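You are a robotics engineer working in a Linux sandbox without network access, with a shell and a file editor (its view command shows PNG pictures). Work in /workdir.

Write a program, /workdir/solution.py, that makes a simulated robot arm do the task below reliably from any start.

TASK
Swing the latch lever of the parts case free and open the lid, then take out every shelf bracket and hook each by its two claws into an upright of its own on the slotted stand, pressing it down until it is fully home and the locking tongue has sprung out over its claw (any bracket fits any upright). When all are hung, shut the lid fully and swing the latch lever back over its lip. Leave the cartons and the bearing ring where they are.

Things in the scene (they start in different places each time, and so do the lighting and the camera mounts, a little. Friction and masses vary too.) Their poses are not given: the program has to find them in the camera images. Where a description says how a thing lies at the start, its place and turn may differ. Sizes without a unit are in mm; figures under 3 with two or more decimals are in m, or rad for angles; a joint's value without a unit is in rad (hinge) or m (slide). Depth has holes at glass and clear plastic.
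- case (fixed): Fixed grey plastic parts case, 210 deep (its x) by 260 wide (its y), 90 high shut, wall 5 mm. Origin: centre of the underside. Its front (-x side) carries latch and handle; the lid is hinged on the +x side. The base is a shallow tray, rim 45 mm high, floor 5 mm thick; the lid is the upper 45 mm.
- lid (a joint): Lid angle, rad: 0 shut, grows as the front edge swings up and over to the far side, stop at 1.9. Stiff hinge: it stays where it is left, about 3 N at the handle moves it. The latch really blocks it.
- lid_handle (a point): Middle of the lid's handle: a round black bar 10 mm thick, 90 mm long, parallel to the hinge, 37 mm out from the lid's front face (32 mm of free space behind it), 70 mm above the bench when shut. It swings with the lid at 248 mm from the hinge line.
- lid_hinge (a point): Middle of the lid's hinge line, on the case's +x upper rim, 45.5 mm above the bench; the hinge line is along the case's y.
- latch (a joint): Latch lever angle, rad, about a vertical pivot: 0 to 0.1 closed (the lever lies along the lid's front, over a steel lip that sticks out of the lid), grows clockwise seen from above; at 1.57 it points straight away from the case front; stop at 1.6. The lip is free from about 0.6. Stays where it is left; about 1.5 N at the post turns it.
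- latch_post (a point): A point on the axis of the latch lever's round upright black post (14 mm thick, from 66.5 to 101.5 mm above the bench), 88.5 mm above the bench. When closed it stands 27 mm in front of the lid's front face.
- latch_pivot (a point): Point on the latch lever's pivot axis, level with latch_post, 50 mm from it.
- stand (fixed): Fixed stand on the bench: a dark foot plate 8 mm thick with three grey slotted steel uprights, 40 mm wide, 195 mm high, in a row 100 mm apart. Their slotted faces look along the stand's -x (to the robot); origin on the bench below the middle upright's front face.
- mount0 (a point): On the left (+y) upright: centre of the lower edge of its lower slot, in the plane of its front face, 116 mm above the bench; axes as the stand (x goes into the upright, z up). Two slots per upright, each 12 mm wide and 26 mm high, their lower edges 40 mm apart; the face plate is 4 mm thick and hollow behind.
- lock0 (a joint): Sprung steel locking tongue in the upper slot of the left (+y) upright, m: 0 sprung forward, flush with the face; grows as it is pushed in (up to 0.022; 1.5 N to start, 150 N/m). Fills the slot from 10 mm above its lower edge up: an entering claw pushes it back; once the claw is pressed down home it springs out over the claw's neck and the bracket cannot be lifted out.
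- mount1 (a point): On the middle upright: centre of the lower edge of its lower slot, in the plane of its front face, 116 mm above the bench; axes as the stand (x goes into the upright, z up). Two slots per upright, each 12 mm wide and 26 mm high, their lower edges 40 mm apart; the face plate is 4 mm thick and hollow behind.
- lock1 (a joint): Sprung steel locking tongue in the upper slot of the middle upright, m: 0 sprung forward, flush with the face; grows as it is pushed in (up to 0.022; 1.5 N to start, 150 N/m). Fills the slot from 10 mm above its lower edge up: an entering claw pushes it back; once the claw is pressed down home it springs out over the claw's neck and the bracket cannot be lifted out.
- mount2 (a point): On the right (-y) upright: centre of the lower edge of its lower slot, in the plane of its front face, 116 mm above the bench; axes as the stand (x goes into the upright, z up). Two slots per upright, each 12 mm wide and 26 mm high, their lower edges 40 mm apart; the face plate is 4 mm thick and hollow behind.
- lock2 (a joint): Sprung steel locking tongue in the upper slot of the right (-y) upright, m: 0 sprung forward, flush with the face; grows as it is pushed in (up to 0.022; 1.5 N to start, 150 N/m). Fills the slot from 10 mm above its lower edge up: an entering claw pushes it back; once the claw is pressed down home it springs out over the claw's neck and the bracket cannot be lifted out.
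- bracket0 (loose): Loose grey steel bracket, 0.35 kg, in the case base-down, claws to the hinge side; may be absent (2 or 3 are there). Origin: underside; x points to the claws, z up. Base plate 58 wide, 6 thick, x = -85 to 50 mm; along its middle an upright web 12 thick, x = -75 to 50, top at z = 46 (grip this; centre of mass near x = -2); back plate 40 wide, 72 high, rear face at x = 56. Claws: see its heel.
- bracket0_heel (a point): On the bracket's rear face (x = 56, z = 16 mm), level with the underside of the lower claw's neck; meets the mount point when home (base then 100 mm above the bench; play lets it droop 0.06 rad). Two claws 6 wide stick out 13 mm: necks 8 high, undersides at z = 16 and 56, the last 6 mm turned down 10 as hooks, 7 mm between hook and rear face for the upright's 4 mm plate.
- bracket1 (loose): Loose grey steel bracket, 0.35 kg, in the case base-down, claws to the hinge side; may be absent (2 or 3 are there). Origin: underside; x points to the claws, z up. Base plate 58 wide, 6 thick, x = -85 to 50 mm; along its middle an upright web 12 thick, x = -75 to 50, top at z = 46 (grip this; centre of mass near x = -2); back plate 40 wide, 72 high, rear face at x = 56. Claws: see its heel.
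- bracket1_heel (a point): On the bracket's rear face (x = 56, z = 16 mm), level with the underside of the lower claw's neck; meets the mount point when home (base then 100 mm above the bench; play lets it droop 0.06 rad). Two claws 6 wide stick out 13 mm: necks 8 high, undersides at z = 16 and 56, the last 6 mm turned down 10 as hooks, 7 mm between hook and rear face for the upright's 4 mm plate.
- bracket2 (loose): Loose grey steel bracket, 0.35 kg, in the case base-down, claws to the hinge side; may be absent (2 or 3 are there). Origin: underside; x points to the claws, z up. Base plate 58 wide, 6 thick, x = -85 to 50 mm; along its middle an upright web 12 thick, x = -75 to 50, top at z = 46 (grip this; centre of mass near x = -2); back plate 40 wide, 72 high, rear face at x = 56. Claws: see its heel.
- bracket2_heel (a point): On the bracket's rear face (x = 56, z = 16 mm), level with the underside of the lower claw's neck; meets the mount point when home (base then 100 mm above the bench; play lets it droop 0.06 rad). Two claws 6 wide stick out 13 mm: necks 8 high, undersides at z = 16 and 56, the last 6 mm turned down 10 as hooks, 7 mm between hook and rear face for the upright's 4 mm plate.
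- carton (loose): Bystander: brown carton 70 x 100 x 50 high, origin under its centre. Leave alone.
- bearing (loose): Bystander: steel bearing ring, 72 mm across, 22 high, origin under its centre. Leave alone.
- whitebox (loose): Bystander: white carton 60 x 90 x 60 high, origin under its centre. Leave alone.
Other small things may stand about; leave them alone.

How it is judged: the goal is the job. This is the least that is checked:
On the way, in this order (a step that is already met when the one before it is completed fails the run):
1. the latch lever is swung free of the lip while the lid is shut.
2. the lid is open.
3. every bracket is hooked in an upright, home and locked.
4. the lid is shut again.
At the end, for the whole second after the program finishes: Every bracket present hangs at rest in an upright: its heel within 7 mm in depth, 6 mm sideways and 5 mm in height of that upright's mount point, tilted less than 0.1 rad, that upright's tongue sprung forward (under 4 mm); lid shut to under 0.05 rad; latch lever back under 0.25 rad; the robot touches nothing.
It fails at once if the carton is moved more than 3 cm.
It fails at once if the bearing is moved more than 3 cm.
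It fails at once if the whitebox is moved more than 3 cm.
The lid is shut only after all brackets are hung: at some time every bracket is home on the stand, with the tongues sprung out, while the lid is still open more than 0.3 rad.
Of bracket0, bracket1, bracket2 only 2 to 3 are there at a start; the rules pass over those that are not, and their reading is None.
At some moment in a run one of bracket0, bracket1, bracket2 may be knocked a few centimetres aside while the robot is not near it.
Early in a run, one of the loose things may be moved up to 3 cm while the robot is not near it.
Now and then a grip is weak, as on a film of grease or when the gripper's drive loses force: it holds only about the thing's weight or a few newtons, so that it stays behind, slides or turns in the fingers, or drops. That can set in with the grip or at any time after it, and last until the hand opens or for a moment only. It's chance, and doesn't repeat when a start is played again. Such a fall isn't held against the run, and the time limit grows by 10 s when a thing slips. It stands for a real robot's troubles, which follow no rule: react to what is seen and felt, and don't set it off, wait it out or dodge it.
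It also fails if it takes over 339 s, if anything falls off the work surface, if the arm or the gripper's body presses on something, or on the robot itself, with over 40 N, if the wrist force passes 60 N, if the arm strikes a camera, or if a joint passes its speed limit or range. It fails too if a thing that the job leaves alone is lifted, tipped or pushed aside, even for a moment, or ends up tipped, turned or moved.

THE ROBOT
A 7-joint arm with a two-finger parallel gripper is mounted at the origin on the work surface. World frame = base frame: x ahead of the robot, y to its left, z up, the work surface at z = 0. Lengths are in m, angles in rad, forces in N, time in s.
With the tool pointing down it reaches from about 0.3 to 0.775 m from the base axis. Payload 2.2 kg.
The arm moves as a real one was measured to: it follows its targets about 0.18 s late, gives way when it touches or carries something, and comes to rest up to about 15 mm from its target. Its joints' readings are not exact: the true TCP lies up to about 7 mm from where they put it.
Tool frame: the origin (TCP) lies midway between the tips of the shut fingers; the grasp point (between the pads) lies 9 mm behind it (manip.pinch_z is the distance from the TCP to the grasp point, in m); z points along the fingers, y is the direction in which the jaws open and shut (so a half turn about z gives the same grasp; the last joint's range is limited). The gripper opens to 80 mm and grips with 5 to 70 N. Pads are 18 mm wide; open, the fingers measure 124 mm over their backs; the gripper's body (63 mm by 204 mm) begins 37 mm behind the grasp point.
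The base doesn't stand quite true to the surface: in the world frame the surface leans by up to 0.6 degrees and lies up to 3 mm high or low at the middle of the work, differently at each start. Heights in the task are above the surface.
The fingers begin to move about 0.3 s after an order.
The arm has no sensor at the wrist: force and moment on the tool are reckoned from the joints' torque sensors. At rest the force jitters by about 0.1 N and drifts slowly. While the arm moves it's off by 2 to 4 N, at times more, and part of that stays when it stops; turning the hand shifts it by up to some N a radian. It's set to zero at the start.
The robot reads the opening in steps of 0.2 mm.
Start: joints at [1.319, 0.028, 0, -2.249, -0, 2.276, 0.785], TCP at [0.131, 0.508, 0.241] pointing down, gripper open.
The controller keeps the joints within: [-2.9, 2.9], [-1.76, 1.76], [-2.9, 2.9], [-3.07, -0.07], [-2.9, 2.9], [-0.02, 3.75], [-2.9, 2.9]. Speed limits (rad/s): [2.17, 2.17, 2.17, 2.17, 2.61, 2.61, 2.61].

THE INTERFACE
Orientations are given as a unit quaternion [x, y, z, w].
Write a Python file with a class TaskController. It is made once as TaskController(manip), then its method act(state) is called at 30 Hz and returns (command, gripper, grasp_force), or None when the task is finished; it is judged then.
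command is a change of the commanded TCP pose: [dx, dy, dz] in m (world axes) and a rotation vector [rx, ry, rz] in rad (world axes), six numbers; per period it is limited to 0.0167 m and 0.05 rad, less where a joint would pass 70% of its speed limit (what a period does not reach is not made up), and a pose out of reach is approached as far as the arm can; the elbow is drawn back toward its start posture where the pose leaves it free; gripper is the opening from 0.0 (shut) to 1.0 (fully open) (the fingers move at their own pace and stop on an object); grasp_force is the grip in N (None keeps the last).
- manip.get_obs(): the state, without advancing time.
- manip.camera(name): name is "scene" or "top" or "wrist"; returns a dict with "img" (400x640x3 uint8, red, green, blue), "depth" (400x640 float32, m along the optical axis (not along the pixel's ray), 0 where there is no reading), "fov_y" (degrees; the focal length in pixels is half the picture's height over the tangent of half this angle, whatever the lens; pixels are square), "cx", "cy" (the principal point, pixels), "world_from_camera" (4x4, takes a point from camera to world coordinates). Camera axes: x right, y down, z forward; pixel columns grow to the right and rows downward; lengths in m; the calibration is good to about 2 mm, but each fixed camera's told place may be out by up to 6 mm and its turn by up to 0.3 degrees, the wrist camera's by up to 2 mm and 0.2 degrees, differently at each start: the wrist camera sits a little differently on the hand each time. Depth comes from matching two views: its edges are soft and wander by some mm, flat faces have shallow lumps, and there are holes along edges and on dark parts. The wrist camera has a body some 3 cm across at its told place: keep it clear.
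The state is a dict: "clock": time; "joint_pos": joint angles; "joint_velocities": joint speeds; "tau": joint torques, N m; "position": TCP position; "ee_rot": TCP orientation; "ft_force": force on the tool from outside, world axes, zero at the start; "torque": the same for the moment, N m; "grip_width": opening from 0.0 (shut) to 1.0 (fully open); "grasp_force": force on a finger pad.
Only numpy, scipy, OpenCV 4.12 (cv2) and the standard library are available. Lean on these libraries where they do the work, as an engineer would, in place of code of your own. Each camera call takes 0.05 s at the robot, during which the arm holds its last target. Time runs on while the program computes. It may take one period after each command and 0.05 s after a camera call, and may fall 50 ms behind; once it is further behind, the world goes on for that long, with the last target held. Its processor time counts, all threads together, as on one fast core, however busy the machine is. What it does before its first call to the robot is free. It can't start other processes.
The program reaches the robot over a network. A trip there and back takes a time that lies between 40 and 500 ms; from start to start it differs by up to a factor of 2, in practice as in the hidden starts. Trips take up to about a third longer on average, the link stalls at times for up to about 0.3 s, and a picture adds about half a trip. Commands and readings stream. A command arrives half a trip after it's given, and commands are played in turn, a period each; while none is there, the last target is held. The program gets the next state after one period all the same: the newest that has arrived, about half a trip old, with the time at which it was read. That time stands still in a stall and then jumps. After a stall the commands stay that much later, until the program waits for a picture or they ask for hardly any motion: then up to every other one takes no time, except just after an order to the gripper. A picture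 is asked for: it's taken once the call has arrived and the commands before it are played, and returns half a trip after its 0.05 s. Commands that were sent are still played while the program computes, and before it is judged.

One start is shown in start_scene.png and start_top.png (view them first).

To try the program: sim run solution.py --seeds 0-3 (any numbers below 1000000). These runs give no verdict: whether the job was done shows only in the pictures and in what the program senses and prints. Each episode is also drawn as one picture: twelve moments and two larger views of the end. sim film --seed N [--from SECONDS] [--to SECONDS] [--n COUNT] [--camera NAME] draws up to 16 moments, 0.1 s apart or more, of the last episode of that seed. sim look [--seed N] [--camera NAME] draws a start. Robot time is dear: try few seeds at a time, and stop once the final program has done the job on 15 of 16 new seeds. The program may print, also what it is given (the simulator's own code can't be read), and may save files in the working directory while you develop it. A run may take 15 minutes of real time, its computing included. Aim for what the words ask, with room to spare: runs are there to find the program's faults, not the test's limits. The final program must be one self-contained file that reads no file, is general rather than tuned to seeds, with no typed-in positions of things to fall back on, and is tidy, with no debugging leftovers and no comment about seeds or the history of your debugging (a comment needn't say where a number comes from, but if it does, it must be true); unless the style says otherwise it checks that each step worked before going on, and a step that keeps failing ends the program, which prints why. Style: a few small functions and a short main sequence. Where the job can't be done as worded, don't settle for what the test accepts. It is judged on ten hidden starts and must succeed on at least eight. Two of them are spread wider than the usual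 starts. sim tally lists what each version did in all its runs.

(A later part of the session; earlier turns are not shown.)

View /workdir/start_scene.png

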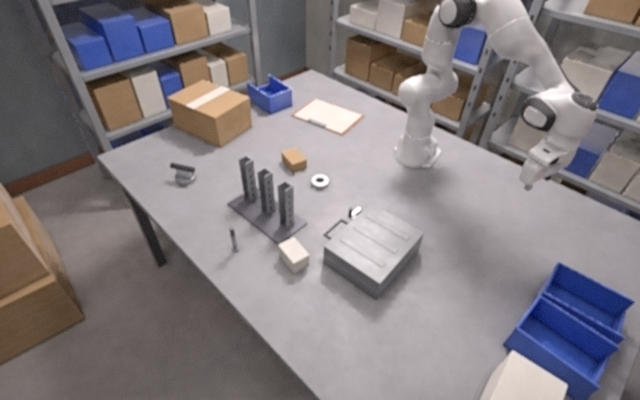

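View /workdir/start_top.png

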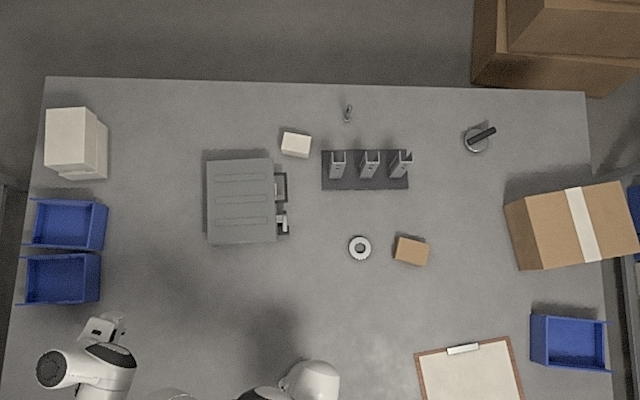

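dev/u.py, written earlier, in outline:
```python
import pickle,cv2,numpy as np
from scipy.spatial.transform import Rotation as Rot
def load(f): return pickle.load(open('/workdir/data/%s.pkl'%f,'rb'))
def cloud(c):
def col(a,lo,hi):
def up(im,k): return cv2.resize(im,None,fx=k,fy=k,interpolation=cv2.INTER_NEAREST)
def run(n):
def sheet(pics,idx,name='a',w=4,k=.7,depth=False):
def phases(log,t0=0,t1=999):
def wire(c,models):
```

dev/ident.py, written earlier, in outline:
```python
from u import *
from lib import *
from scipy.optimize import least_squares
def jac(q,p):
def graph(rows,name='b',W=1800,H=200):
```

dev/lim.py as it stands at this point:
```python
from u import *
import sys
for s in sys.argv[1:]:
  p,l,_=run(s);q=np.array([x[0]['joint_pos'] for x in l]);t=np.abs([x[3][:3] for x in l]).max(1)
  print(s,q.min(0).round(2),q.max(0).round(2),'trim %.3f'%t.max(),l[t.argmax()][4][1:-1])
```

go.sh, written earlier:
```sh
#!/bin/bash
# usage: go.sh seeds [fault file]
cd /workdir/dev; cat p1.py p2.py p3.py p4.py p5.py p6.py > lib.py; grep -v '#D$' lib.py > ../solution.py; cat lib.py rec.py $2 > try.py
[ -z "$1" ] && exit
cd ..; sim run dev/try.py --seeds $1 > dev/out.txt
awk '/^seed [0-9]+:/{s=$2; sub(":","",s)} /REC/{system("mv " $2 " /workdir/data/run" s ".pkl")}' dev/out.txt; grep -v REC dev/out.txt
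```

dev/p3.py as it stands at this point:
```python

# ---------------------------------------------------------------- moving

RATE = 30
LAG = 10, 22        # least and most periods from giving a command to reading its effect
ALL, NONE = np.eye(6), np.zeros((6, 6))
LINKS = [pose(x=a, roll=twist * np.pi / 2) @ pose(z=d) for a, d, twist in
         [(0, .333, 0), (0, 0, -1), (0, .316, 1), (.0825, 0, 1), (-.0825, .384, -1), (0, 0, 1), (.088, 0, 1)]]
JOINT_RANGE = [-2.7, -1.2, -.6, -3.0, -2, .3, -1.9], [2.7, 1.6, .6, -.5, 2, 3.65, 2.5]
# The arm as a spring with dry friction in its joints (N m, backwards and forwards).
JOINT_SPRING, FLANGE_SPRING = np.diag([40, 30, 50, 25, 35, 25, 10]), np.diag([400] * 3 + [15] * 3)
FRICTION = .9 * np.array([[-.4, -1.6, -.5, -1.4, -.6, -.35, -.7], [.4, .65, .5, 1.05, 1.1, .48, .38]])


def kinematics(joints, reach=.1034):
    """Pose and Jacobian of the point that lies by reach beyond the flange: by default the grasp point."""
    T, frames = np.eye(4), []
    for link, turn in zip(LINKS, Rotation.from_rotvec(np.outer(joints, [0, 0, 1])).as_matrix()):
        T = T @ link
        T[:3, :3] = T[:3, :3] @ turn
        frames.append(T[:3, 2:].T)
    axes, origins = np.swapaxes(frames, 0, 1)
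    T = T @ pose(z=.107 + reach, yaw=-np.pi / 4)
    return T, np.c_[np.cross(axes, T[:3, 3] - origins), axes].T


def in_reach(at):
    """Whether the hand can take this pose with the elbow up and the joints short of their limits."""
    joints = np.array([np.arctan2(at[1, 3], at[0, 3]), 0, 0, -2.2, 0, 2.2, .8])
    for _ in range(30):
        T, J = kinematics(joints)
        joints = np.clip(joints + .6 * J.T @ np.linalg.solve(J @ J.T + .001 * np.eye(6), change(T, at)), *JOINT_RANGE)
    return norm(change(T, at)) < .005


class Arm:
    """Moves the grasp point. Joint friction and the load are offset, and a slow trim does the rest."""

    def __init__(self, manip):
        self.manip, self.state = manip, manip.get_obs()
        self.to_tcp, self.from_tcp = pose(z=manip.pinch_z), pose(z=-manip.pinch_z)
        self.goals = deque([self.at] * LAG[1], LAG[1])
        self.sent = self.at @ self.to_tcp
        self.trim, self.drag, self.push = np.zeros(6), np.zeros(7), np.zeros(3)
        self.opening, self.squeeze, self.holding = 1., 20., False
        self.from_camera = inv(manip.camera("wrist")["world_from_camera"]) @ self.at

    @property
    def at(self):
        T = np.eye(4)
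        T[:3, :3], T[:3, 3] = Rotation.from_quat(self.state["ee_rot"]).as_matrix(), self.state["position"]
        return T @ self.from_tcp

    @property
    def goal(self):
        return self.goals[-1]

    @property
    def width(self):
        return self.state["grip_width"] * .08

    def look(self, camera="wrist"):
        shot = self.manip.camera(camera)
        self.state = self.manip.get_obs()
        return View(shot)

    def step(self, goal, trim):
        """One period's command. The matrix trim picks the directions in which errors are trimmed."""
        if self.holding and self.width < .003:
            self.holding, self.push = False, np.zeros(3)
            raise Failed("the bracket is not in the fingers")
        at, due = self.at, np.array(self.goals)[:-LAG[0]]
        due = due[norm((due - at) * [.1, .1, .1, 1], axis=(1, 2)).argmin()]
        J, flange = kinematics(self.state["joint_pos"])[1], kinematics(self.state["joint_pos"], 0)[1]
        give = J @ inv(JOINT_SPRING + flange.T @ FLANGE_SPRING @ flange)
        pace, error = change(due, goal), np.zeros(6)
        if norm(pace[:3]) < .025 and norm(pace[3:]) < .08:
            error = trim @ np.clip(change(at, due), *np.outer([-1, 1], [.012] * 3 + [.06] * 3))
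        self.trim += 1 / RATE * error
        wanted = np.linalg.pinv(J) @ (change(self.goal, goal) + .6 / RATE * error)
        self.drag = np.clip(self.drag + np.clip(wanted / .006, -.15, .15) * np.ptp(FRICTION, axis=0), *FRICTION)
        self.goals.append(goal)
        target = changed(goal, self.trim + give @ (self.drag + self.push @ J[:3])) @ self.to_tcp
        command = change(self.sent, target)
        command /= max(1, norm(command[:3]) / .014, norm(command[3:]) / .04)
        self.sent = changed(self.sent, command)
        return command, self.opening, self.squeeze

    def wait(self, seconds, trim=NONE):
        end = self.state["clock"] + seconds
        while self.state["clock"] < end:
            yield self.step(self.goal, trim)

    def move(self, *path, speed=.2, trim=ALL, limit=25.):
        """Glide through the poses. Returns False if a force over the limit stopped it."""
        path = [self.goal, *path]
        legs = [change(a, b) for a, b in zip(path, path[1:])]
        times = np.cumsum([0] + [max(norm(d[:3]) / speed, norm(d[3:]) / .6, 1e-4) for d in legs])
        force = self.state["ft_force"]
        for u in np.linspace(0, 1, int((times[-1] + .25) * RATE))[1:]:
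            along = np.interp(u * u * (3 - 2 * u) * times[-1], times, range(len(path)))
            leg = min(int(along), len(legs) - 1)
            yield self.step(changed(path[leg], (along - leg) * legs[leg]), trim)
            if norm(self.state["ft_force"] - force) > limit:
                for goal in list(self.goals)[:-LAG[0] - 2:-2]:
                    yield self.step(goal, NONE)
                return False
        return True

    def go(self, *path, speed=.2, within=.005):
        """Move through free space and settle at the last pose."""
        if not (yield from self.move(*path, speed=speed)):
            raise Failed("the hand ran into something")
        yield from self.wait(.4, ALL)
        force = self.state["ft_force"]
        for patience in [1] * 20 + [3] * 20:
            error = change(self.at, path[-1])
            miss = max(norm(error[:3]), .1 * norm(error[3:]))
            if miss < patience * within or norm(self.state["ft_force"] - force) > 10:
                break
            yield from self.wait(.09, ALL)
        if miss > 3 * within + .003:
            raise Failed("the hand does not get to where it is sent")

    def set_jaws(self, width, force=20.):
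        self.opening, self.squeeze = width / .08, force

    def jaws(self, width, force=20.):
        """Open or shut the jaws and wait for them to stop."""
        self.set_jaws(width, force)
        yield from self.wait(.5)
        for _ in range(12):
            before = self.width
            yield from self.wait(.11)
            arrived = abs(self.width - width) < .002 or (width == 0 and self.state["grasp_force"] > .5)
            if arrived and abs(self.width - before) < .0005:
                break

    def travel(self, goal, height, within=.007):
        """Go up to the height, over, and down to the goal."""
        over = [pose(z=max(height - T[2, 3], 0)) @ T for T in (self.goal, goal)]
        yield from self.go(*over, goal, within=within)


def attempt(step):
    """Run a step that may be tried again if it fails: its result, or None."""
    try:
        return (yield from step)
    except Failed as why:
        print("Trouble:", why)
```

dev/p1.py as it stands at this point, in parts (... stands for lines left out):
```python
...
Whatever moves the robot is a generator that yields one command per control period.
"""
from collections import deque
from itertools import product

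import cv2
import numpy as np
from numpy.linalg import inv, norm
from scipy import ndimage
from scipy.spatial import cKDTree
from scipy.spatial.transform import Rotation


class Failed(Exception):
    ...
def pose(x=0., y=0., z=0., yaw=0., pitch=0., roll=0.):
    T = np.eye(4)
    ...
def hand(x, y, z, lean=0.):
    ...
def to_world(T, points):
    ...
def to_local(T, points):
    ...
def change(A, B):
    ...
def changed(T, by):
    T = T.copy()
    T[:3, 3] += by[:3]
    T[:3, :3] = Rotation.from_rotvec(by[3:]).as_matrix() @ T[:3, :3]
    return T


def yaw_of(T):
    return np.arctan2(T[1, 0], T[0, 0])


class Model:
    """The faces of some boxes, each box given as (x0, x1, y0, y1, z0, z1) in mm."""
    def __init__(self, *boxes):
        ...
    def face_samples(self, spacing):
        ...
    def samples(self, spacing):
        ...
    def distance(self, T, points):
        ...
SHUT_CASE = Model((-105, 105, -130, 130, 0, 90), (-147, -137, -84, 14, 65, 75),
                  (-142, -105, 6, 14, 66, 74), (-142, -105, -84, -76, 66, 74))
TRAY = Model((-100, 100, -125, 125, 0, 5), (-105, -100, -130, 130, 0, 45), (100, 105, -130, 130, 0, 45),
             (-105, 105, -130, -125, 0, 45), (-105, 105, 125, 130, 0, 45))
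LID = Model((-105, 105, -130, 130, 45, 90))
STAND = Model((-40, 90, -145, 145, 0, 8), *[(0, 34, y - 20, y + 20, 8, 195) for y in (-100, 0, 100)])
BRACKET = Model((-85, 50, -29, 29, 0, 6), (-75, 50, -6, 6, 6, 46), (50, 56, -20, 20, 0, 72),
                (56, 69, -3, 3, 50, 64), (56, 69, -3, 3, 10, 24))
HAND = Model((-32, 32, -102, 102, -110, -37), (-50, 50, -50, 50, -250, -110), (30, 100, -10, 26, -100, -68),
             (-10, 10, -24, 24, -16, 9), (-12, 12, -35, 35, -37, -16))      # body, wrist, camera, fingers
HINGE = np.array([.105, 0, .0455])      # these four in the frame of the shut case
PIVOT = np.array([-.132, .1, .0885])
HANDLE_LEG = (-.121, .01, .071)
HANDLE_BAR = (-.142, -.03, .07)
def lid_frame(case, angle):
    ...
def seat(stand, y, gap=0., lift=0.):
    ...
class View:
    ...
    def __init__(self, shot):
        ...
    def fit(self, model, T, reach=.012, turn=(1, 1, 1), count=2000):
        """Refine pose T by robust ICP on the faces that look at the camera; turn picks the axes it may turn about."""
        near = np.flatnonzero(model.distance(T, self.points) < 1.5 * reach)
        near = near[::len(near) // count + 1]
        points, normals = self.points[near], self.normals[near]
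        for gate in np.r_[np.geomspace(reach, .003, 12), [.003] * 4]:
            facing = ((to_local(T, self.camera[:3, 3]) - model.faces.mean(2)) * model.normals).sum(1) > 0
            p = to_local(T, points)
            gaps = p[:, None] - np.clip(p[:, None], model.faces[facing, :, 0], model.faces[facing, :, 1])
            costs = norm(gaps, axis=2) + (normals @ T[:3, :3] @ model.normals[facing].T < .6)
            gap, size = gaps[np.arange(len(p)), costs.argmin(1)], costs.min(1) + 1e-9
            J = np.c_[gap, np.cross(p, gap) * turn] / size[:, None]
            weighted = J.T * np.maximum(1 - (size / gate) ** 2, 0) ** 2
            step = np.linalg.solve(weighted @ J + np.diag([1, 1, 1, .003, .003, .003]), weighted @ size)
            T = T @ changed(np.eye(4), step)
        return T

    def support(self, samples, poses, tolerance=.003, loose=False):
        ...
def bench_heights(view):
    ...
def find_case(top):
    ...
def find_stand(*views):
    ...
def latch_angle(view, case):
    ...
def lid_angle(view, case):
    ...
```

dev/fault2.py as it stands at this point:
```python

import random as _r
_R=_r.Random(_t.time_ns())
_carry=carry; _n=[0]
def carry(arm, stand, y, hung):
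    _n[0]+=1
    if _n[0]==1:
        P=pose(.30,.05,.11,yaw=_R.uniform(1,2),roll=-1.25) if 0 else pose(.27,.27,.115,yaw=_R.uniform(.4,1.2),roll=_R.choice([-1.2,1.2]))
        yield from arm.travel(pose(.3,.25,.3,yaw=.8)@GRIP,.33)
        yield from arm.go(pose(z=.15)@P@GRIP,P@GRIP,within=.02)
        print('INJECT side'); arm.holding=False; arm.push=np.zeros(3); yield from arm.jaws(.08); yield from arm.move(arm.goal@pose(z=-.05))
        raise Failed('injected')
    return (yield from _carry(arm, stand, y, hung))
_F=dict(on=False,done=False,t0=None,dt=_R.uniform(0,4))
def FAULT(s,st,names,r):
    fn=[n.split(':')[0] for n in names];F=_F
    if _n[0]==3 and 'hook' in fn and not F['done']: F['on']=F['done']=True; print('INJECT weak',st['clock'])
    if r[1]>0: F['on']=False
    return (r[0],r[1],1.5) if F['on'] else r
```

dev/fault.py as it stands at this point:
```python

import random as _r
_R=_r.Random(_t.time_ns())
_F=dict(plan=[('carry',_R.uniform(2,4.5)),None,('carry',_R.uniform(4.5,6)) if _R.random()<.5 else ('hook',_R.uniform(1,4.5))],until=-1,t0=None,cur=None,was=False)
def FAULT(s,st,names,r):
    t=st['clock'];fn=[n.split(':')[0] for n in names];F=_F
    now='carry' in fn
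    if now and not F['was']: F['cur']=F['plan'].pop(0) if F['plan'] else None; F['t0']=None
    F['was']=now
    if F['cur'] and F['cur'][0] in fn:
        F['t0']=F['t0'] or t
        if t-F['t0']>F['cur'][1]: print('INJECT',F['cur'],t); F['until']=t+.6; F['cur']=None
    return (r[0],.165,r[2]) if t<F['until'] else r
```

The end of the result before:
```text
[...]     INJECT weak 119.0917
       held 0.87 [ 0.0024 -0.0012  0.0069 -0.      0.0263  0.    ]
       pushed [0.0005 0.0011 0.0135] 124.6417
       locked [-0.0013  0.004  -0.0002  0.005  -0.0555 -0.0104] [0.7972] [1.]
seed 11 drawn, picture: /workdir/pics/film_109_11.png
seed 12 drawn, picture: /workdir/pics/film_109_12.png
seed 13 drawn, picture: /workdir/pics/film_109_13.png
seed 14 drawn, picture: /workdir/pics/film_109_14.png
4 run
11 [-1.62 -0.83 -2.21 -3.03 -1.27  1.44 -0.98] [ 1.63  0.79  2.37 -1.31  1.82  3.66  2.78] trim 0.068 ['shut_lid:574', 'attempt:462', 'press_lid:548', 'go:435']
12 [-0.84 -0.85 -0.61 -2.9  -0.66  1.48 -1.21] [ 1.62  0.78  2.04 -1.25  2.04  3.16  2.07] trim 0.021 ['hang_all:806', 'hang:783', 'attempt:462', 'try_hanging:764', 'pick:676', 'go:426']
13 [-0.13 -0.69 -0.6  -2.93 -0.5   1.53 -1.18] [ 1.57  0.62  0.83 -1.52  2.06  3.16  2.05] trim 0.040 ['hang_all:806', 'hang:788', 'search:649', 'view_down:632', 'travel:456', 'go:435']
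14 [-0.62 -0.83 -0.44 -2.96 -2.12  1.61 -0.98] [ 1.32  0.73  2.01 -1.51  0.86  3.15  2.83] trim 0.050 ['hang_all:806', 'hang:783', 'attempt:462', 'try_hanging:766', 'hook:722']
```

```bash
cd /workdir/dev; python3 -c "
from u import *
for s,a,b,k in ((11,68,100,25),(13,72,95,30)):
  for x in [x for x in run(s)[1] if a<x[0]['clock']<b][::k]: print('%.1f'%x[0]['clock'],x[0]['joint_pos'].round(2),x[1][:3,3].round(3),(x[2]-x[1])[:3,3].round(3),x[3][:3].round(3),x[0]['ft_force'].round(0),round(x[0]['grip_width']*80),x[4][5:7])
  print()
"; cd ..; sim film --seed 11 --from 76 --to 88 --n 12
```

```text
68.0 [ 0.45 -0.46  0.74 -2.69 -0.04  2.4   2.09] [0.191 0.358 0.23 ] [ 0.005 -0.003  0.022] [0. 0. 0.] [-1.  2.  0.] 80 ['travel:456', 'go:428']
69.7 [ 0.59 -0.37  0.59 -2.72 -0.12  2.48  2.18] [0.2   0.346 0.23 ] [-0.009  0.011 -0.   ] [-0.001  0.001  0.001] [-4.  1. -0.] 80 ['pick:663', 'travel:456']
70.6 [ 0.75 -0.41  0.28 -2.84 -0.22  2.64  1.74] [0.243 0.294 0.23 ] [-0.019  0.029 -0.001] [-0.001  0.001  0.001] [-3.  3.  1.] 27 ['pick:663', 'travel:456']
71.4 [ 0.81 -0.33 -0.03 -2.99 -0.33  2.99  1.13] [0.255 0.28  0.111] [-0.001 -0.003  0.073] [-0.001  0.001  0.001] [-2. -2.  0.] 27 ['pick:663', 'travel:456']
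72.2 [ 0.02 -0.09  0.67 -2.95 -0.68  3.21  1.41] [0.255 0.28  0.099] [-0.    -0.005  0.027] [-0.001  0.002 -0.002] [-4. -3.  1.] 27 ['pick:663', 'travel:456']
73.1 [-0.4  -0.07  1.12 -2.93 -0.6   3.24  1.39] [0.255 0.28  0.099] [-0.001  0.003  0.021] [-0.     0.003 -0.012] [-2. -3.  1.] 27 ['pick:663', 'travel:456']
73.9 [-0.94 -0.05  1.72 -2.96 -0.28  3.29  1.1 ] [0.255 0.28  0.099] [-0.001  0.     0.011] [-0.001  0.001 -0.022] [-1. -1.  1.] 27 ['pick:663', 'travel:456']
75.0 [-1.42 -0.13  2.16 -2.95 -0.48  3.37  1.27] [0.249 0.279 0.06 ] [0.004 0.001 0.039] [-0.001  0.002 -0.026] [-2. -0.  1.] 27 ['pick:670', 'go:426']
75.9 [-1.6  -0.33  2.32 -2.89 -0.66  3.52  1.47] [0.248 0.279 0.058] [ 0.    -0.001  0.005] [-0.001  0.003 -0.027] [-2. -1.  1.] 27 ['pick:670', 'go:435']
76.7 [-1.6  -0.36  2.32 -2.88 -0.7   3.54  1.52] [0.248 0.279 0.053] [-0.     0.001  0.007] [-0.001  0.003 -0.03 ] [-2. -1.  1.] 27 ['pick:671', 'go:426']
77.5 [-1.61 -0.49  2.34 -2.85 -0.7   3.64  1.56] [0.248 0.279 0.028] [-0.    -0.001  0.009] [-0.001  0.003 -0.03 ] [-1. -1. -0.] 27 ['pick:671', 'go:428']
78.4 [-1.62 -0.53  2.37 -2.83 -0.69  3.66  1.56] [0.248 0.279 0.028] [ 0.    -0.     0.001] [-0.001  0.003 -0.03 ] [-2. -2.  1.] 27 ['pick:672', 'jaws:448']
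79.2 [-1.62 -0.53  2.37 -2.83 -0.69  3.66  1.57] [0.248 0.279 0.047] [ 0.     0.    -0.017] [-0.001  0.003 -0.03 ] [-3. -3. -3.] 12 ['pick:676', 'go:426']
80.4 [-1.56 -0.37  2.26 -2.87 -0.76  3.55  1.56] [0.248 0.279 0.061] [-0.    -0.001  0.   ] [-0.004  0.003 -0.03 ] [-1. -0. -3.] 12 ['carry:876', 'carry:711']
81.2 [-1.47 -0.28  2.15 -2.88 -0.8   3.45  1.56] [0.248 0.279 0.124] [ 0.005 -0.001 -0.044] [-0.004  0.003 -0.03 ] [-3. -2. -4.] 12 ['carry:876', 'carry:711']
82.0 [-0.9  -0.03  1.4  -2.88 -1.2   3.24  1.81] [0.303 0.179 0.154] [-0.04   0.072 -0.04 ] [-0.004  0.003 -0.03 ] [-4. -2. -3.] 12 ['carry:876', 'carry:711']
82.9 [-0.88 -0.04  0.94 -2.89 -1.27  3.24  1.82] [0.392 0.017 0.154] [-0.055  0.1   -0.038] [-0.004  0.003 -0.03 ] [-6.  1. -2.] 12 ['carry:876', 'carry:711']
83.7 [-0.76  0.12  0.61 -2.82 -1.07  3.22  1.62] [ 0.403 -0.003  0.159] [-0.018  0.051 -0.056] [-0.002  0.002 -0.029] [-18.  29.   3.] 15 ['put_down:686', 'travel:456']
84.5 [-0.61  0.02  0.49 -2.88 -0.89  3.19  1.46] [ 0.41  -0.016  0.154] [-0.032  0.05  -0.043] [-0.001  0.001 -0.028] [-7. 11. -4.] 20 ['wait:406']
85.4 [-0.58  0.02  0.41 -2.85 -0.79  3.17  1.4 ] [ 0.41  -0.016  0.226] [-0.013  0.018 -0.107] [ 0.001 -0.002 -0.025] [-5.  3. -1.] 34 ['travel:456', 'go:426']
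86.2 [-0.1  -0.32  0.21 -2.97 -0.14  2.93  1.13] [0.38  0.015 0.23 ] [-0.008  0.021 -0.051] [ 0.002 -0.004 -0.023] [-4.  4.  2.] 80 ['travel:456', 'go:428']
87.0 [-0.09 -0.29  0.16 -2.97 -0.15  2.97  1.14] [0.38  0.015 0.23 ] [-0.006  0.009 -0.056] [ 0.01  -0.013 -0.013] [-4.  1.  0.] 80 ['travel:456', 'go:435']
87.9 [-0.07 -0.31  0.12 -2.96 -0.14  2.94  1.13] [0.38  0.015 0.23 ] [-0.     0.002 -0.046] [ 0.011 -0.018 -0.003] [-4.  0. -1.] 80 ['travel:456', 'go:435']
88.7 [-0.04 -0.35  0.09 -2.96 -0.13  2.9   1.11] [0.38  0.015 0.23 ] [ 0.     0.    -0.036] [ 0.011 -0.018  0.007] [-5.  1.  1.] 80 ['travel:456', 'go:435']
89.5 [-0.03 -0.39  0.08 -2.95 -0.12  2.86  1.1 ] [0.38  0.015 0.23 ] [ 0.     0.    -0.026] [ 0.011 -0.018  0.017] [-3.  1.  0.] 80 ['travel:456', 'go:435']
92.4 [-0.02 -0.42  0.07 -2.94 -0.1   2.81  1.09] [0.38  0.015 0.23 ] [-0.    -0.    -0.015] [ 0.011 -0.018  0.027] [-5.  1. -0.] 80 ['pick:663', 'travel:456']
93.3 [-0.02 -0.44  0.07 -2.92 -0.02  2.75  1.24] [0.38  0.016 0.23 ] [-0.001 -0.    -0.01 ] [ 0.011 -0.018  0.028] [-2.  2.  0.] 27 ['pick:663', 'travel:456']
94.1 [-0.04 -0.43  0.11 -2.89  0.16  2.67  1.64] [0.38  0.017 0.23 ] [-0.002  0.001 -0.009] [ 0.011 -0.018  0.028] [-1.  5.  1.] 27 ['pick:663', 'travel:456']
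94.9 [-0.07 -0.42  0.12 -2.87  0.37  2.63  2.13] [0.38  0.018 0.23 ] [-0.001  0.001 -0.01 ] [ 0.011 -0.018  0.028] [-0.  5.  3.] 27 ['pick:663', 'travel:456']
95.8 [-0.07 -0.42  0.13 -2.88  0.59  2.65  2.58] [0.38  0.019 0.171] [0.    0.003 0.048] [ 0.011 -0.018  0.028] [1. 3. 3.] 27 ['pick:663', 'travel:456']
96.6 [ 0.16 -0.01  0.02 -2.81  1.34  2.95  1.98] [0.38  0.019 0.1  ] [-0.008  0.003  0.009] [ 0.013 -0.019  0.028] [-0.  2.  3.] 27 ['pick:663', 'travel:456']
97.4 [ 0.16  0.08  0.02 -2.76  1.35  2.97  1.96] [0.38  0.019 0.1  ] [ 0.003 -0.    -0.007] [ 0.014 -0.019  0.034] [0. 1. 2.] 27 ['pick:663', 'travel:456']
98.3 [ 0.16  0.09  0.02 -2.75  1.43  2.98  1.9 ] [0.38  0.019 0.06 ] [-0.002 -0.     0.028] [ 0.012 -0.019  0.037] [2. 1. 2.] 27 ['pick:670', 'go:426']
99.1 [ 0.17  0.21  0.02 -2.68  1.61  2.99  1.71] [0.38  0.019 0.047] [0.    0.    0.012] [ 0.014 -0.019  0.037] [-0.  1.  3.] 27 ['pick:671', 'go:426']
99.9 [ 0.22  0.31 -0.04 -2.61  1.82  2.98  1.5 ] [0.38  0.019 0.03 ] [-0.001 -0.001  0.003] [ 0.014 -0.019  0.037] [1. 2. 1.] 27 ['pick:671', 'go:428']

72.9 [-0.02 -0.54  0.81 -2.82  0.26  2.59  1.54] [0.313 0.237 0.234] [ 0.001 -0.004 -0.005] [ 0.001  0.001 -0.001] [3. 5. 1.] 80 ['pick:663', 'travel:456']
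73.9 [ 0.15 -0.5   0.64 -2.84  0.21  2.65  1.38] [0.304 0.247 0.234] [ 0.007 -0.004  0.001] [0.001 0.002 0.001] [ 3.  3. -1.] 33 ['pick:663', 'travel:456']
74.9 [ 0.54 -0.45  0.22 -2.89  0.22  2.75  0.58] [0.293 0.259 0.178] [ 0.005 -0.003  0.058] [0.001 0.002 0.001] [ 1.  1. -1.] 27 ['pick:663', 'travel:456']
75.9 [ 1.12 -0.01 -0.19 -2.85  1.09  3.15 -0.3 ] [0.293 0.259 0.108] [-0.006 -0.004  0.013] [0.002 0.003 0.001] [1. 2. 0.] 27 ['pick:663', 'travel:456']
76.9 [ 1.07  0.03 -0.13 -2.81  1.13  3.16 -0.34] [0.293 0.259 0.108] [0.001 0.004 0.009] [ 0.003  0.002 -0.008] [2. 2. 0.] 27 ['pick:663', 'travel:456']
78.3 [ 0.96  0.12 -0.   -2.71  1.63  3.16 -0.81] [0.292 0.261 0.068] [-0.001 -0.004  0.03 ] [ 0.002  0.    -0.011] [1. 2. 1.] 27 ['pick:670', 'go:428']
79.3 [ 1.16  0.25 -0.2  -2.6   1.93  3.12 -1.11] [0.292 0.261 0.068] [0.003 0.001 0.002] [ 0.     0.003 -0.011] [-2. -1.  1.] 27 ['pick:670', 'go:435']
80.3 [ 1.26  0.26 -0.31 -2.6   1.93  3.08 -1.11] [0.292 0.261 0.068] [0.004 0.004 0.001] [-0.004 -0.    -0.012] [0. 1. 0.] 27 ['pick:670', 'go:435']
81.3 [ 1.33  0.27 -0.37 -2.62  1.93  3.06 -1.07] [0.292 0.261 0.043] [-0.003 -0.001  0.022] [-0.002 -0.001 -0.012] [3. 0. 1.] 27 ['pick:671', 'go:426']
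82.3 [ 1.47  0.39 -0.51 -2.57  2.06  2.97 -1.18] [0.292 0.261 0.038] [ 0.    -0.002 -0.   ] [ 0.     0.001 -0.012] [ 1.  1. -0.] 27 ['pick:672', 'jaws:445']
83.3 [ 1.55  0.41 -0.58 -2.57  2.06  2.95 -1.18] [0.292 0.261 0.039] [ 0.003  0.    -0.   ] [ 0.     0.001 -0.012] [-1.  1. -1.] 12 ['pick:676', 'go:426']
84.3 [ 1.56  0.32 -0.59 -2.61  1.9   3.01 -1.  ] [0.292 0.261 0.07 ] [ 0.004  0.003 -0.006] [-0.003  0.    -0.012] [ 3.  1. -1.] 3 ['pick:676', 'go:428']
85.3 [ 1.5   0.26 -0.52 -2.64  1.86  3.03 -0.97] [0.292 0.261 0.07 ] [-0.004  0.    -0.001] [-0.003  0.    -0.012] [2. 2. 1.] 31 ['wait:406']
86.3 [ 1.43  0.21 -0.46 -2.67  1.67  3.09 -0.83] [0.292 0.261 0.175] [ 0.003  0.001 -0.092] [-0.002  0.    -0.011] [ 1.  1. -0.] 49 ['travel:456', 'go:426']
87.3 [ 0.78 -0.2  -0.   -2.91  0.2   3.02  0.58] [0.282 0.276 0.277] [ 0.014 -0.003 -0.105] [-0.002  0.    -0.011] [-0.  2.  0.] 80 ['travel:456', 'go:426']
88.3 [ 0.3  -0.37  0.6  -2.84  0.02  2.74  1.62] [0.272 0.29  0.304] [ 0.005 -0.002 -0.098] [-0.002  0.    -0.011] [4. 3. 0.] 80 ['travel:456', 'go:426']
89.3 [ 0.31 -0.39  0.6  -2.79 -0.09  2.62  1.96] [0.271 0.291 0.304] [ 0.005  0.    -0.086] [-0.004 -0.    -0.005] [ 3.  2. -1.] 80 ['travel:456', 'go:435']
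90.3 [ 0.46 -0.39  0.45 -2.78 -0.14  2.56  1.97] [0.271 0.291 0.304] [ 0.     0.001 -0.076] [-0.006 -0.001  0.007] [4. 3. 0.] 80 ['travel:456', 'go:435']
91.3 [ 0.54 -0.41  0.37 -2.77 -0.2   2.51  2.05] [0.271 0.291 0.304] [-0.001  0.001 -0.065] [-0.005 -0.002  0.019] [4. 4. 0.] 80 ['travel:456', 'go:435']
92.3 [ 0.61 -0.43  0.29 -2.76 -0.23  2.47  2.05] [0.271 0.291 0.304] [-0.    -0.    -0.053] [-0.004 -0.002  0.031] [ 3.  3. -0.] 80 ['travel:456', 'go:435']

picture: /workdir/pics/part_0_11.png
```

```bash
cd /workdir/dev; python3 -c "
from ident import *
rows=[];lim=np.array([2.17]*4+[2.61]*3)
for s,a,b in ((13,72,92),(11,68,100),(121,40,120),(14,60,100)):
  L=[x for x in run(s)[1] if a<x[0]['clock']<b];m=[];p=[];p2=[];e=[]
  for i in range(22,len(L)):
    x=L[i];q=x[0]['joint_pos'];m.append(abs(x[0]['joint_velocities']/lim).max());v=change(L[i-1][1],x[1])*30
    J=kinematics(q)[1];p.append(abs(np.linalg.pinv(J)@v/lim).max())
    q2=q+np.linalg.pinv(J)@change(L[i-10][1],x[1]);p2.append(abs(np.linalg.pinv(kinematics(q2)[1])@v/lim).max())
    e.append(min(norm((L[i-k][1]-x[2])[:3,3]) for k in range(10,22)))
  rows.append((1,np.array(m)*2-1,np.array(p)*2-1,np.array(p2)*2-1,np.array(e)*50-1))
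graph(rows,H=300)
"
```

View /workdir/pics/b.png

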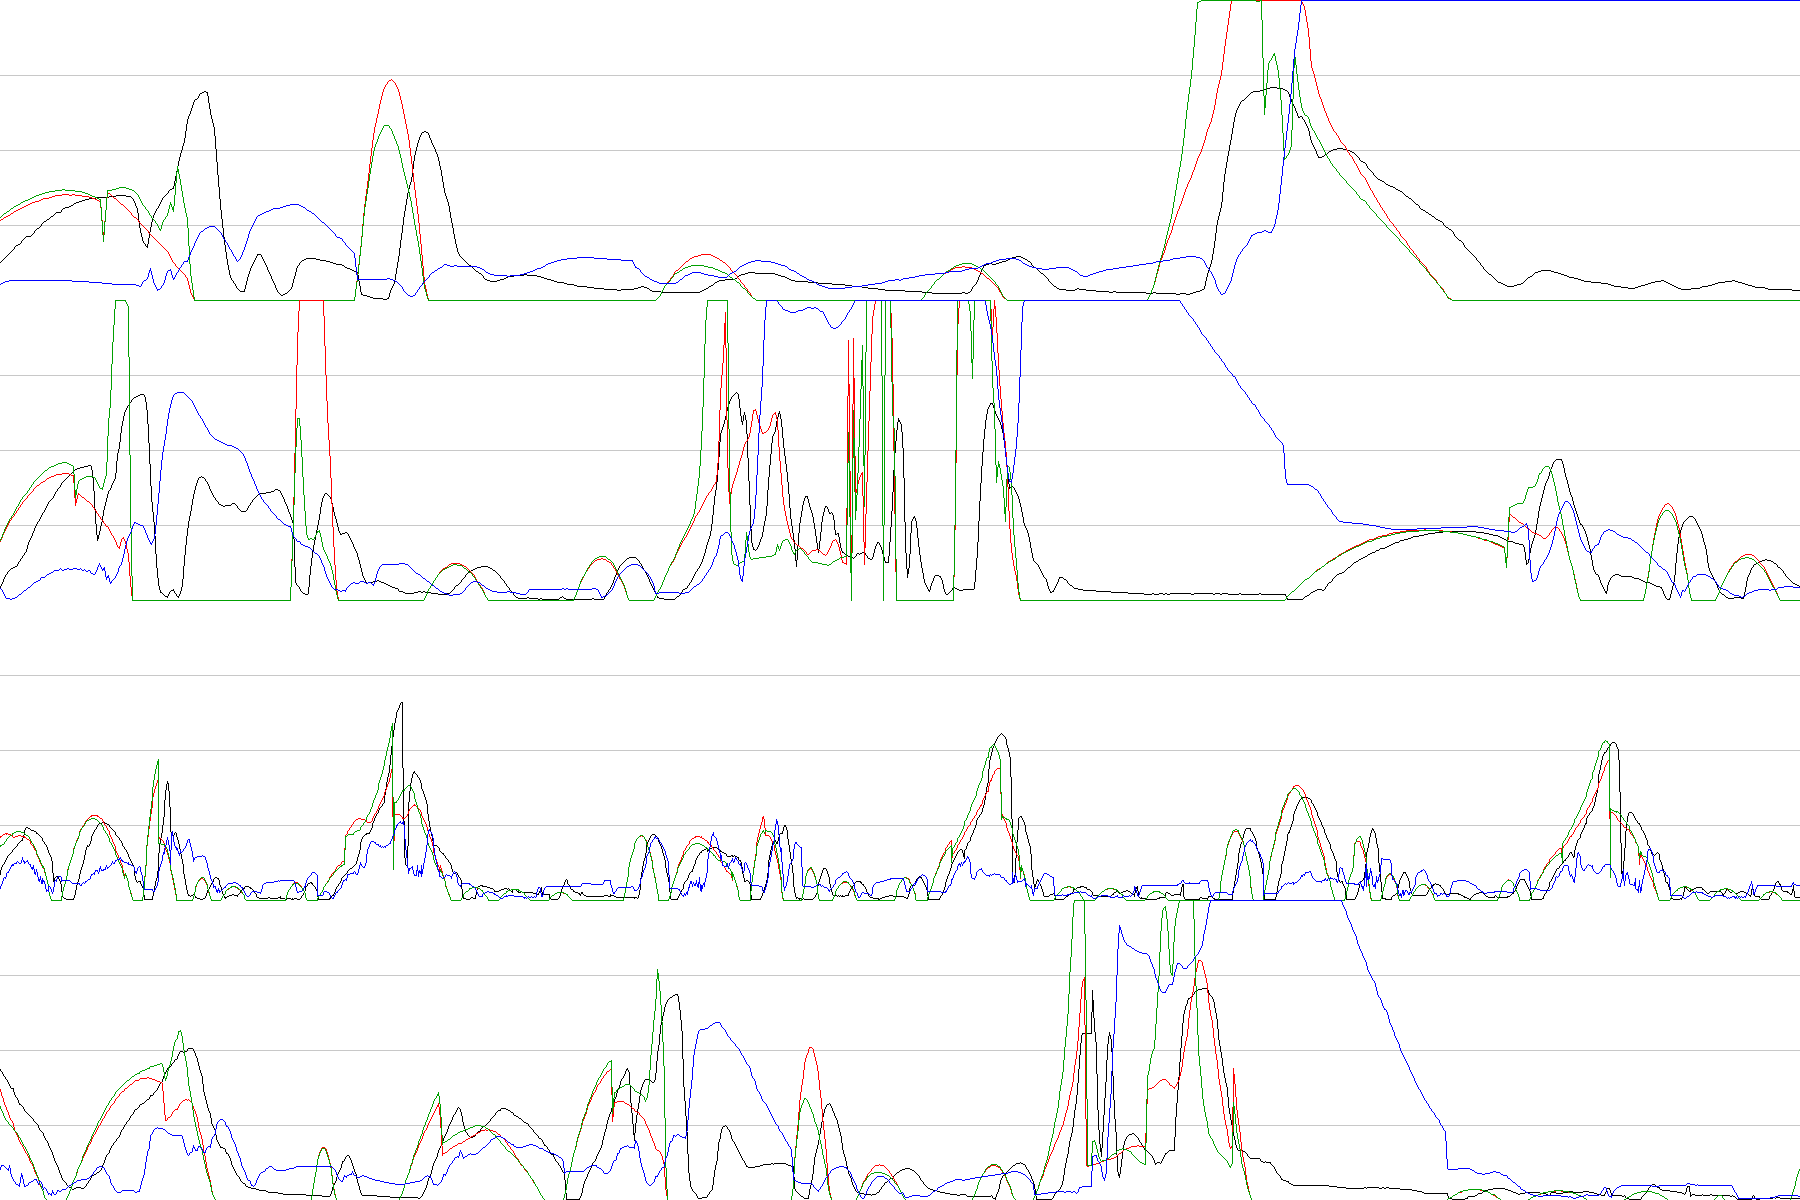

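```bash
cd /workdir/dev; python3 - <<'E'
def cut(s,a,b,new): i=s.index(a);j=s.index(b,i) if b else len(s);return s[:i]+new+s[j:]
s=open('p3.py').read()
s=cut(s,'    def step','    def wait','''    def due(self):
        """The recent goal that the newest reading should show the hand at."""
        goals = np.array(self.goals)[:-LAG[0]]
        return goals[norm((goals - self.at) * [.1, .1, .1, 1], axis=(1, 2)).argmin()]

    def step(self, goal, trim):
        """One period's command. The matrix trim picks the directions in which errors are trimmed."""
        if self.holding and self.width < .003:
            self.holding, self.push = False, np.zeros(3)
            raise Failed("the bracket is not in the fingers")
        due, error = self.due(), np.zeros(6)
        if size(change(due, goal), .3) < .025:
            error = trim @ change(self.at, due)
            error /= max(1, size(error, .2) / .025)
        self.trim += error / RATE
        J, flange = kinematics(self.state["joint_pos"])[1], kinematics(self.state["joint_pos"], 0)[1]
        give = J @ inv(JOINT_SPRING + flange.T @ FLANGE_SPRING @ flange)
        wanted = pinv(J) @ (change(self.goal, goal) + .6 / RATE * error)
        self.drag = np.clip(self.drag + np.clip(wanted / .006, -.15, .15) * np.ptp(FRICTION, axis=0), *FRICTION)
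        self.goals.append(goal)
        target = changed(goal, self.trim + give @ (self.drag + self.push @ J[:3])) @ self.to_tcp
        command = change(self.sent, target)
        command /= max(1, size(command, .35) / .014)
        self.sent = changed(self.sent, command)
        return command, self.opening, self.squeeze

    def joint_speed(self, goal):
        """Fastest joint, in rad/s, for a step to the goal: where the arm was read, or where it will be by then."""
        to_joints = pinv(kinematics(self.state["joint_pos"])[1])
        ahead = self.state["joint_pos"] + to_joints @ change(self.goals[-LAG[0]], self.goal)
        return abs(np.r_[to_joints, pinv(kinematics(ahead)[1])] @ change(self.goal, goal)).max() * RATE

''')
s=cut(s,'    def move','    def set_jaws','''    def move(self, *path, speed=.2, trim=ALL, limit=25.):
        """Glide through the poses. Returns False if a force over the limit stopped it.

        Slows down where a joint would be too fast, or the hand is off the path: such commands are lost."""
        at_time, duration = glide([self.goal, *path], speed)
        force, t = self.state["ft_force"], 0
        while t < duration:
            astray = size(trim @ change(self.at, self.due())) > .02
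            t += 1 / RATE / np.clip(self.joint_speed(at_time(t + 1 / RATE)) + 5 * astray, 1, 8)
            yield self.step(at_time(t), trim)
            if norm(self.state["ft_force"] - force) > limit:
                for goal in list(self.goals)[:-LAG[0] - 2:-2]:
                    yield self.step(goal, NONE)
                return False
        return True

    def go(self, *path, speed=.2, within=.005):
        """Move through free space and settle at the last pose."""
        if not (yield from self.move(*path, speed=speed)):
            raise Failed("the hand ran into something")
        yield from self.wait(.4, ALL)
        force = self.state["ft_force"]
        for slack in [1] * 20 + [3] * 20:
            if size(change(self.at, self.goal)) < slack * within or norm(self.state["ft_force"] - force) > 10:
                break
            yield from self.wait(.09, ALL)
        if size(change(self.at, self.goal)) > 3 * within + .003:
            raise Failed("the hand does not get to where it is sent")

''')
s=s.replace("class Arm:",'''def glide(path, speed):
    """The pose as a function of time along a path, starting and ending softly, and the time it takes."""
    legs = [change(a, b) for a, b in zip(path, path[1:])]
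    ends = np.cumsum([0] + [size(leg, speed / .6) / speed + 1e-4 for leg in legs])
    duration = ends[-1] + .22

    def at_time(t):
        u = min(t / duration, 1)
        place = np.interp(u * u * (3 - 2 * u) * ends[-1], ends, range(len(path)))
        i = min(int(place), len(legs) - 1)
        return changed(path[i], (place - i) * legs[i])

    return at_time, duration


class Arm:''').replace("-.6, -3.0,","-.6, -2.92,")
open('p3.py','w').write(s)
s=open('p1.py').read()
s=s.replace("import inv, norm","import inv, norm, pinv").replace("def yaw_of",'''def size(by, lever=.1):
    """The larger of a change's shift and of what its turn makes at the end of a lever."""
    return max(norm(by[:3]), lever * norm(by[3:]))


def yaw_of''').replace("gap, size =","gap, length =").replace("/ size[:, None]","/ length[:, None]").replace("(size / gate)","(length / gate)").replace("weighted @ size","weighted @ length")
open('p1.py','w').write(s)
E
cat > fault2.py <<'E'

import random as _r
_R=_r.Random(_t.time_ns())
_carry=carry; _n=[0]
def carry(arm, stand, y, hung):
    _n[0]+=1
    if _n[0]==1:
        P=stand@pose(-.1,.26,.14,yaw=_R.uniform(0,.4))
        yield from arm.travel(pose(z=.1)@P@GRIP,.27)
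        yield from arm.go(P@pose(roll=1.5)@GRIP,within=.02)
        print('INJECT side'); arm.holding=False; arm.push=np.zeros(3); yield from arm.jaws(.08); yield from arm.move(arm.goal@pose(z=-.03));yield from arm.move(pose(z=.15)@arm.goal)
        raise Failed('injected')
    return (yield from _carry(arm, stand, y, hung))
E
sed 's/_R.uniform(2,4.5)/_R.uniform(2.8,4.2)/; s/_R.uniform(4.5,6)) if _R.random()<.5/_R.uniform(3.5,5.5)) if _R.random()<.7/' fault.py > fault3.py
./go.sh 6,8,15,16 fault3.py | grep -vE "held 0.[789]|latch|lid |pushed|pick .0.[5-9]|stand |fits"; python3 lim.py 6 8 15 16
```

```text
seed 6: ran (174.11 s, 8.69 s of it while the program computed)
  peaks (forces smoothed over 0.04 s; joint_speed as a share of its limit): {'wrist_N': 41.39, 'joint_speed': 0.7}
  printed:
       bracket [-0.1463  0.4731  0.0098 -0.0058 -0.0166  1.8065] grip [0. 0. 0. 0. 0. 0.] 49.2
    INJECT ('carry', 3.277323552539137) 60.7583
    Trouble: the bracket is not in the fingers
       bracket [-0.1142  0.2352  0.004   0.0055 -0.0089  0.4427] grip [-0.033  0.     0.     0.     0.     0.   ] 67.4333
       place [-0.2392  0.2102  0.001   0.     -0.      1.6   ]
       bracket [-0.2326  0.2074  0.0032 -0.0041 -0.0125  1.5942] grip [0. 0. 0. 0. 0. 0.] 95.025
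       locked [-0.0008 -0.0016 -0.      0.0026 -0.057   0.0085] [0.8333] [0.9634]
       bracket [-0.0803  0.4661  0.0102 -0.0045 -0.0128  1.8629] grip [0. 0. 0. 0. 0. 0.] 126.7917
    INJECT ('carry', 4.034081335083285) 137.9
    Trouble: the bracket is not in the fingers
       bracket [-0.1087  0.0725  0.0315  1.6204 -0.0581 -0.053 ] grip [ 0.      0.02   -0.03   -1.5708  0.      0.    ] 142.5917
       place [-0.0087  0.2975  0.023   0.94    0.     -0.    ]
    Stopped: the hand ran into something
seed 8: ran (248.27 s, 5.84 s of it while the program computed)
  peaks (forces smoothed over 0.04 s; joint_speed as a share of its limit): {'wrist_N': 16.15, 'joint_speed': 0.56}
  printed:
       bracket [-0.1143  0.4475  0.0123  0.0022 -0.0041  1.8122] grip [0. 0. 0. 0. 0. 0.] 51.2917
    Trouble: the bracket is not in the fingers
       bracket [-0.1125  0.4485  0.0123  0.0032 -0.0057  1.8104] grip [0. 0. 0. 0. 0. 0.] 62.225
    Trouble: the bracket is not in the fingers
       bracket [-0.1089  0.4492  0.0123  0.005  -0.0038  1.7644] grip [0. 0. 0. 0. 0. 0.] 73.35
    INJECT ('carry', 3.5352662335029983) 84.6
    Trouble: the bracket is not in the fingers
       bracket [-0.1062  0.2079  0.0041  0.0051 -0.0042 -0.0537] grip [0. 0. 0. 0. 0. 0.] 91.6917
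       locked [-0.0007  0.0032  0.0001  0.0042 -0.0572  0.002 ] [0.7306] [1.]
       bracket [-0.1997  0.4255  0.0116 -0.0016 -0.0105  1.741 ] grip [0. 0. 0. 0. 0. 0.] 117.525
    INJECT ('carry', 4.742500817581379) 130.9
       held -0.57 [ 0.0225  0.0084  0.0039 -0.      0.0926 -0.    ]
    Trouble: the bracket has slipped out of place in the fingers
    Trouble: the bracket is not in the fingers
       bracket [-0.1092  0.0844  0.032   1.7225  0.0743  0.066 ] grip [ 0.      0.02   -0.03   -1.5708  0.      0.    ] 135.2333
       place [-0.2092  0.1594  0.023   0.94   -0.      0.    ]
       bracket [-0.2095  0.1463  0.0042  0.0199 -0.0057 -0.1197] grip [0. 0. 0. 0. 0. 0.] 157.1917
       locked [-0.0011  0.0016  0.0001  0.0053 -0.057  -0.0112] [0.8611] [1.]
       bracket [-0.2788  0.4087  0.0109 -0.0061 -0.018   1.7169] grip [0. 0. 0. 0. 0. 0.] 182.825
       locked [-0.001   0.0001  0.0001  0.0144 -0.0564  0.0029] [0.8889] [0.9634]
seed 15: ran (214.78 s, 21.68 s of it while the program computed)
  peaks (forces smoothed over 0.04 s; joint_speed as a share of its limit): {'wrist_N': 12.12, 'joint_speed': 0.71}
  printed:
       bracket [-0.0973  0.4607  0.0087 -0.0095 -0.0107  1.6023] grip [0. 0. 0. 0. 0. 0.] 52.2917
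    INJECT ('carry', 2.9437775729631936) 62.8667
    Trouble: the bracket is not in the fingers
       bracket [-0.0913  0.2331  0.0332  1.6882  0.4169  0.368 ] grip [-0.033   0.02   -0.03   -1.5708  0.      0.    ] 70.175
    Trouble: there is no room to set the bracket down
       bracket [-0.0917  0.2338  0.0334  1.6829  0.423   0.3799] grip [-0.033   0.02   -0.03   -1.5708  0.      0.    ] 76.0167
    Trouble: there is no room to set the bracket down
       bracket [-0.0916  0.234   0.0338  1.6904  0.4207  0.3737] grip [-0.033   0.02   -0.03   -1.5708  0.      0.    ] 83.875
       place [-0.2666 -0.066   0.023   0.8879 -0.3754 -0.739 ]
       bracket [-0.2835 -0.0777 -0.0007  0.0093 -0.0042 -0.643 ] grip [0. 0. 0. 0. 0. 0.] 112.5833
       locked [-0.0011  0.0011 -0.0001  0.0113 -0.0562 -0.0065] [0.825] [1.]
       bracket [ 0.0816  0.45    0.0102 -0.002  -0.0026  1.5747] grip [0. 0. 0. 0. 0. 0.] 144.0333
    INJECT ('carry', 4.520467943574999) 156.65
       held -0.62 [ 0.0222  0.0052  0.0033 -0.      0.0897 -0.    ]
    Trouble: the bracket has slipped out of place in the fingers
    Trouble: the bracket is not in the fingers
       bracket [-0.0948  0.099   0.0172 -0.0014  0.1978 -0.0232] grip [ 0.   0.   0.   0.  -0.2  0. ] 161.475
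       place [-0.0448 -0.201   0.001   0.     -0.     -0.    ]
    Trouble: the bracket lies where the hand can't get at it
    Trouble: the bracket lies where the hand can't get at it
    Trouble: the bracket lies where the hand can't get at it
    Trouble: the bracket lies where the hand can't get at it
    Trouble: the bracket lies where the hand can't get at it
    Trouble: the bracket lies where the hand can't get at it
    Stopped: a bracket could not be hung in eight attempts
seed 16: ran (221.53 s, 5.04 s of it while the program computed)
  peaks (forces smoothed over 0.04 s; joint_speed as a share of its limit): {'wrist_N': 15.65, 'joint_speed': 0.67}
  printed:
       bracket [ 0.1197  0.4591  0.0127  0.002  -0.007   1.4359] grip [0. 0. 0. 0. 0. 0.] 48.2833
    INJECT ('carry', 4.127326397849233) 59.9
    Trouble: the bracket is not in the fingers
       bracket [-0.1168  0.0092  0.      0.0005  0.0024  0.0448] grip [0. 0. 0. 0. 0. 0.] 66.2583
       locked [-0.0012  0.0008 -0.0001 -0.0046 -0.0584  0.041 ] [0.8139] [1.]
       bracket [ 0.0332  0.4588  0.0116 -0.0079 -0.0119  1.5234] grip [0. 0. 0. 0. 0. 0.] 93.4083
    INJECT ('carry', 4.800144273992672) 105.7
    Trouble: the bracket is not in the fingers
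       bracket [-0.1251  0.1592  0.0022 -0.004  -0.0053  0.3384] grip [0.  0.  0.  0.  0.3 0. ] 110.1917
       place [-0.2001  0.2092  0.001  -0.     -0.      0.8   ]
       bracket [-0.1955  0.2066  0.0038 -0.0047 -0.0115  0.7961] grip [0. 0. 0. 0. 0. 0.] 129.9917
       locked [-0.0011  0.0003 -0.0002 -0.0037 -0.0575 -0.0138] [0.8056] [1.]
       bracket [-0.0452  0.4653  0.0109 -0.0113 -0.0216  1.4834] grip [0. 0. 0. 0. 0. 0.] 157.3833
       locked [-0.0014 -0.0037 -0.0001  0.0006 -0.055   0.0019] [0.8333] [1.]
seed 6 drawn, picture: /workdir/pics/film_113_6.png
seed 8 drawn, picture: /workdir/pics/film_113_8.png
seed 15 drawn, picture: /workdir/pics/film_113_15.png
seed 16 drawn, picture: /workdir/pics/film_113_16.png
4 run
6 [-1.02 -0.74 -0.78 -3.01 -1.19  1.55 -1.85] [ 1.32  0.64  1.33 -1.61  1.97  3.36  2.04] trim 0.056 ['hang_all:834', 'hang:816', 'search:677', 'view_down:660', 'travel:484', 'go:456']
8 [-0.58 -0.34 -0.63 -2.79 -1.44  1.62 -1.05] [ 1.32  0.72  0.59 -1.66  0.73  3.38  2.24] trim 0.010 ['hang_all:834', 'hang:816', 'search:677', 'view_down:660', 'travel:484', 'go:456']
15 [-1.52 -0.73 -2.35 -3.02 -1.55  1.54 -0.9 ] [ 1.62  0.8   1.   -1.51  1.43  3.68  2.51] trim 0.018 ['hang_all:834', 'hang:811', 'attempt:490', 'try_hanging:792', 'pick:699', 'go:456']
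16 [-1.18 -0.62 -1.02 -3.04 -0.52  1.52 -1.69] [ 1.32  0.8   0.78 -1.3   1.77  3.27  0.79] trim 0.007 ['swing_latch:534', 'attempt:490', 'lead_post:519']
```

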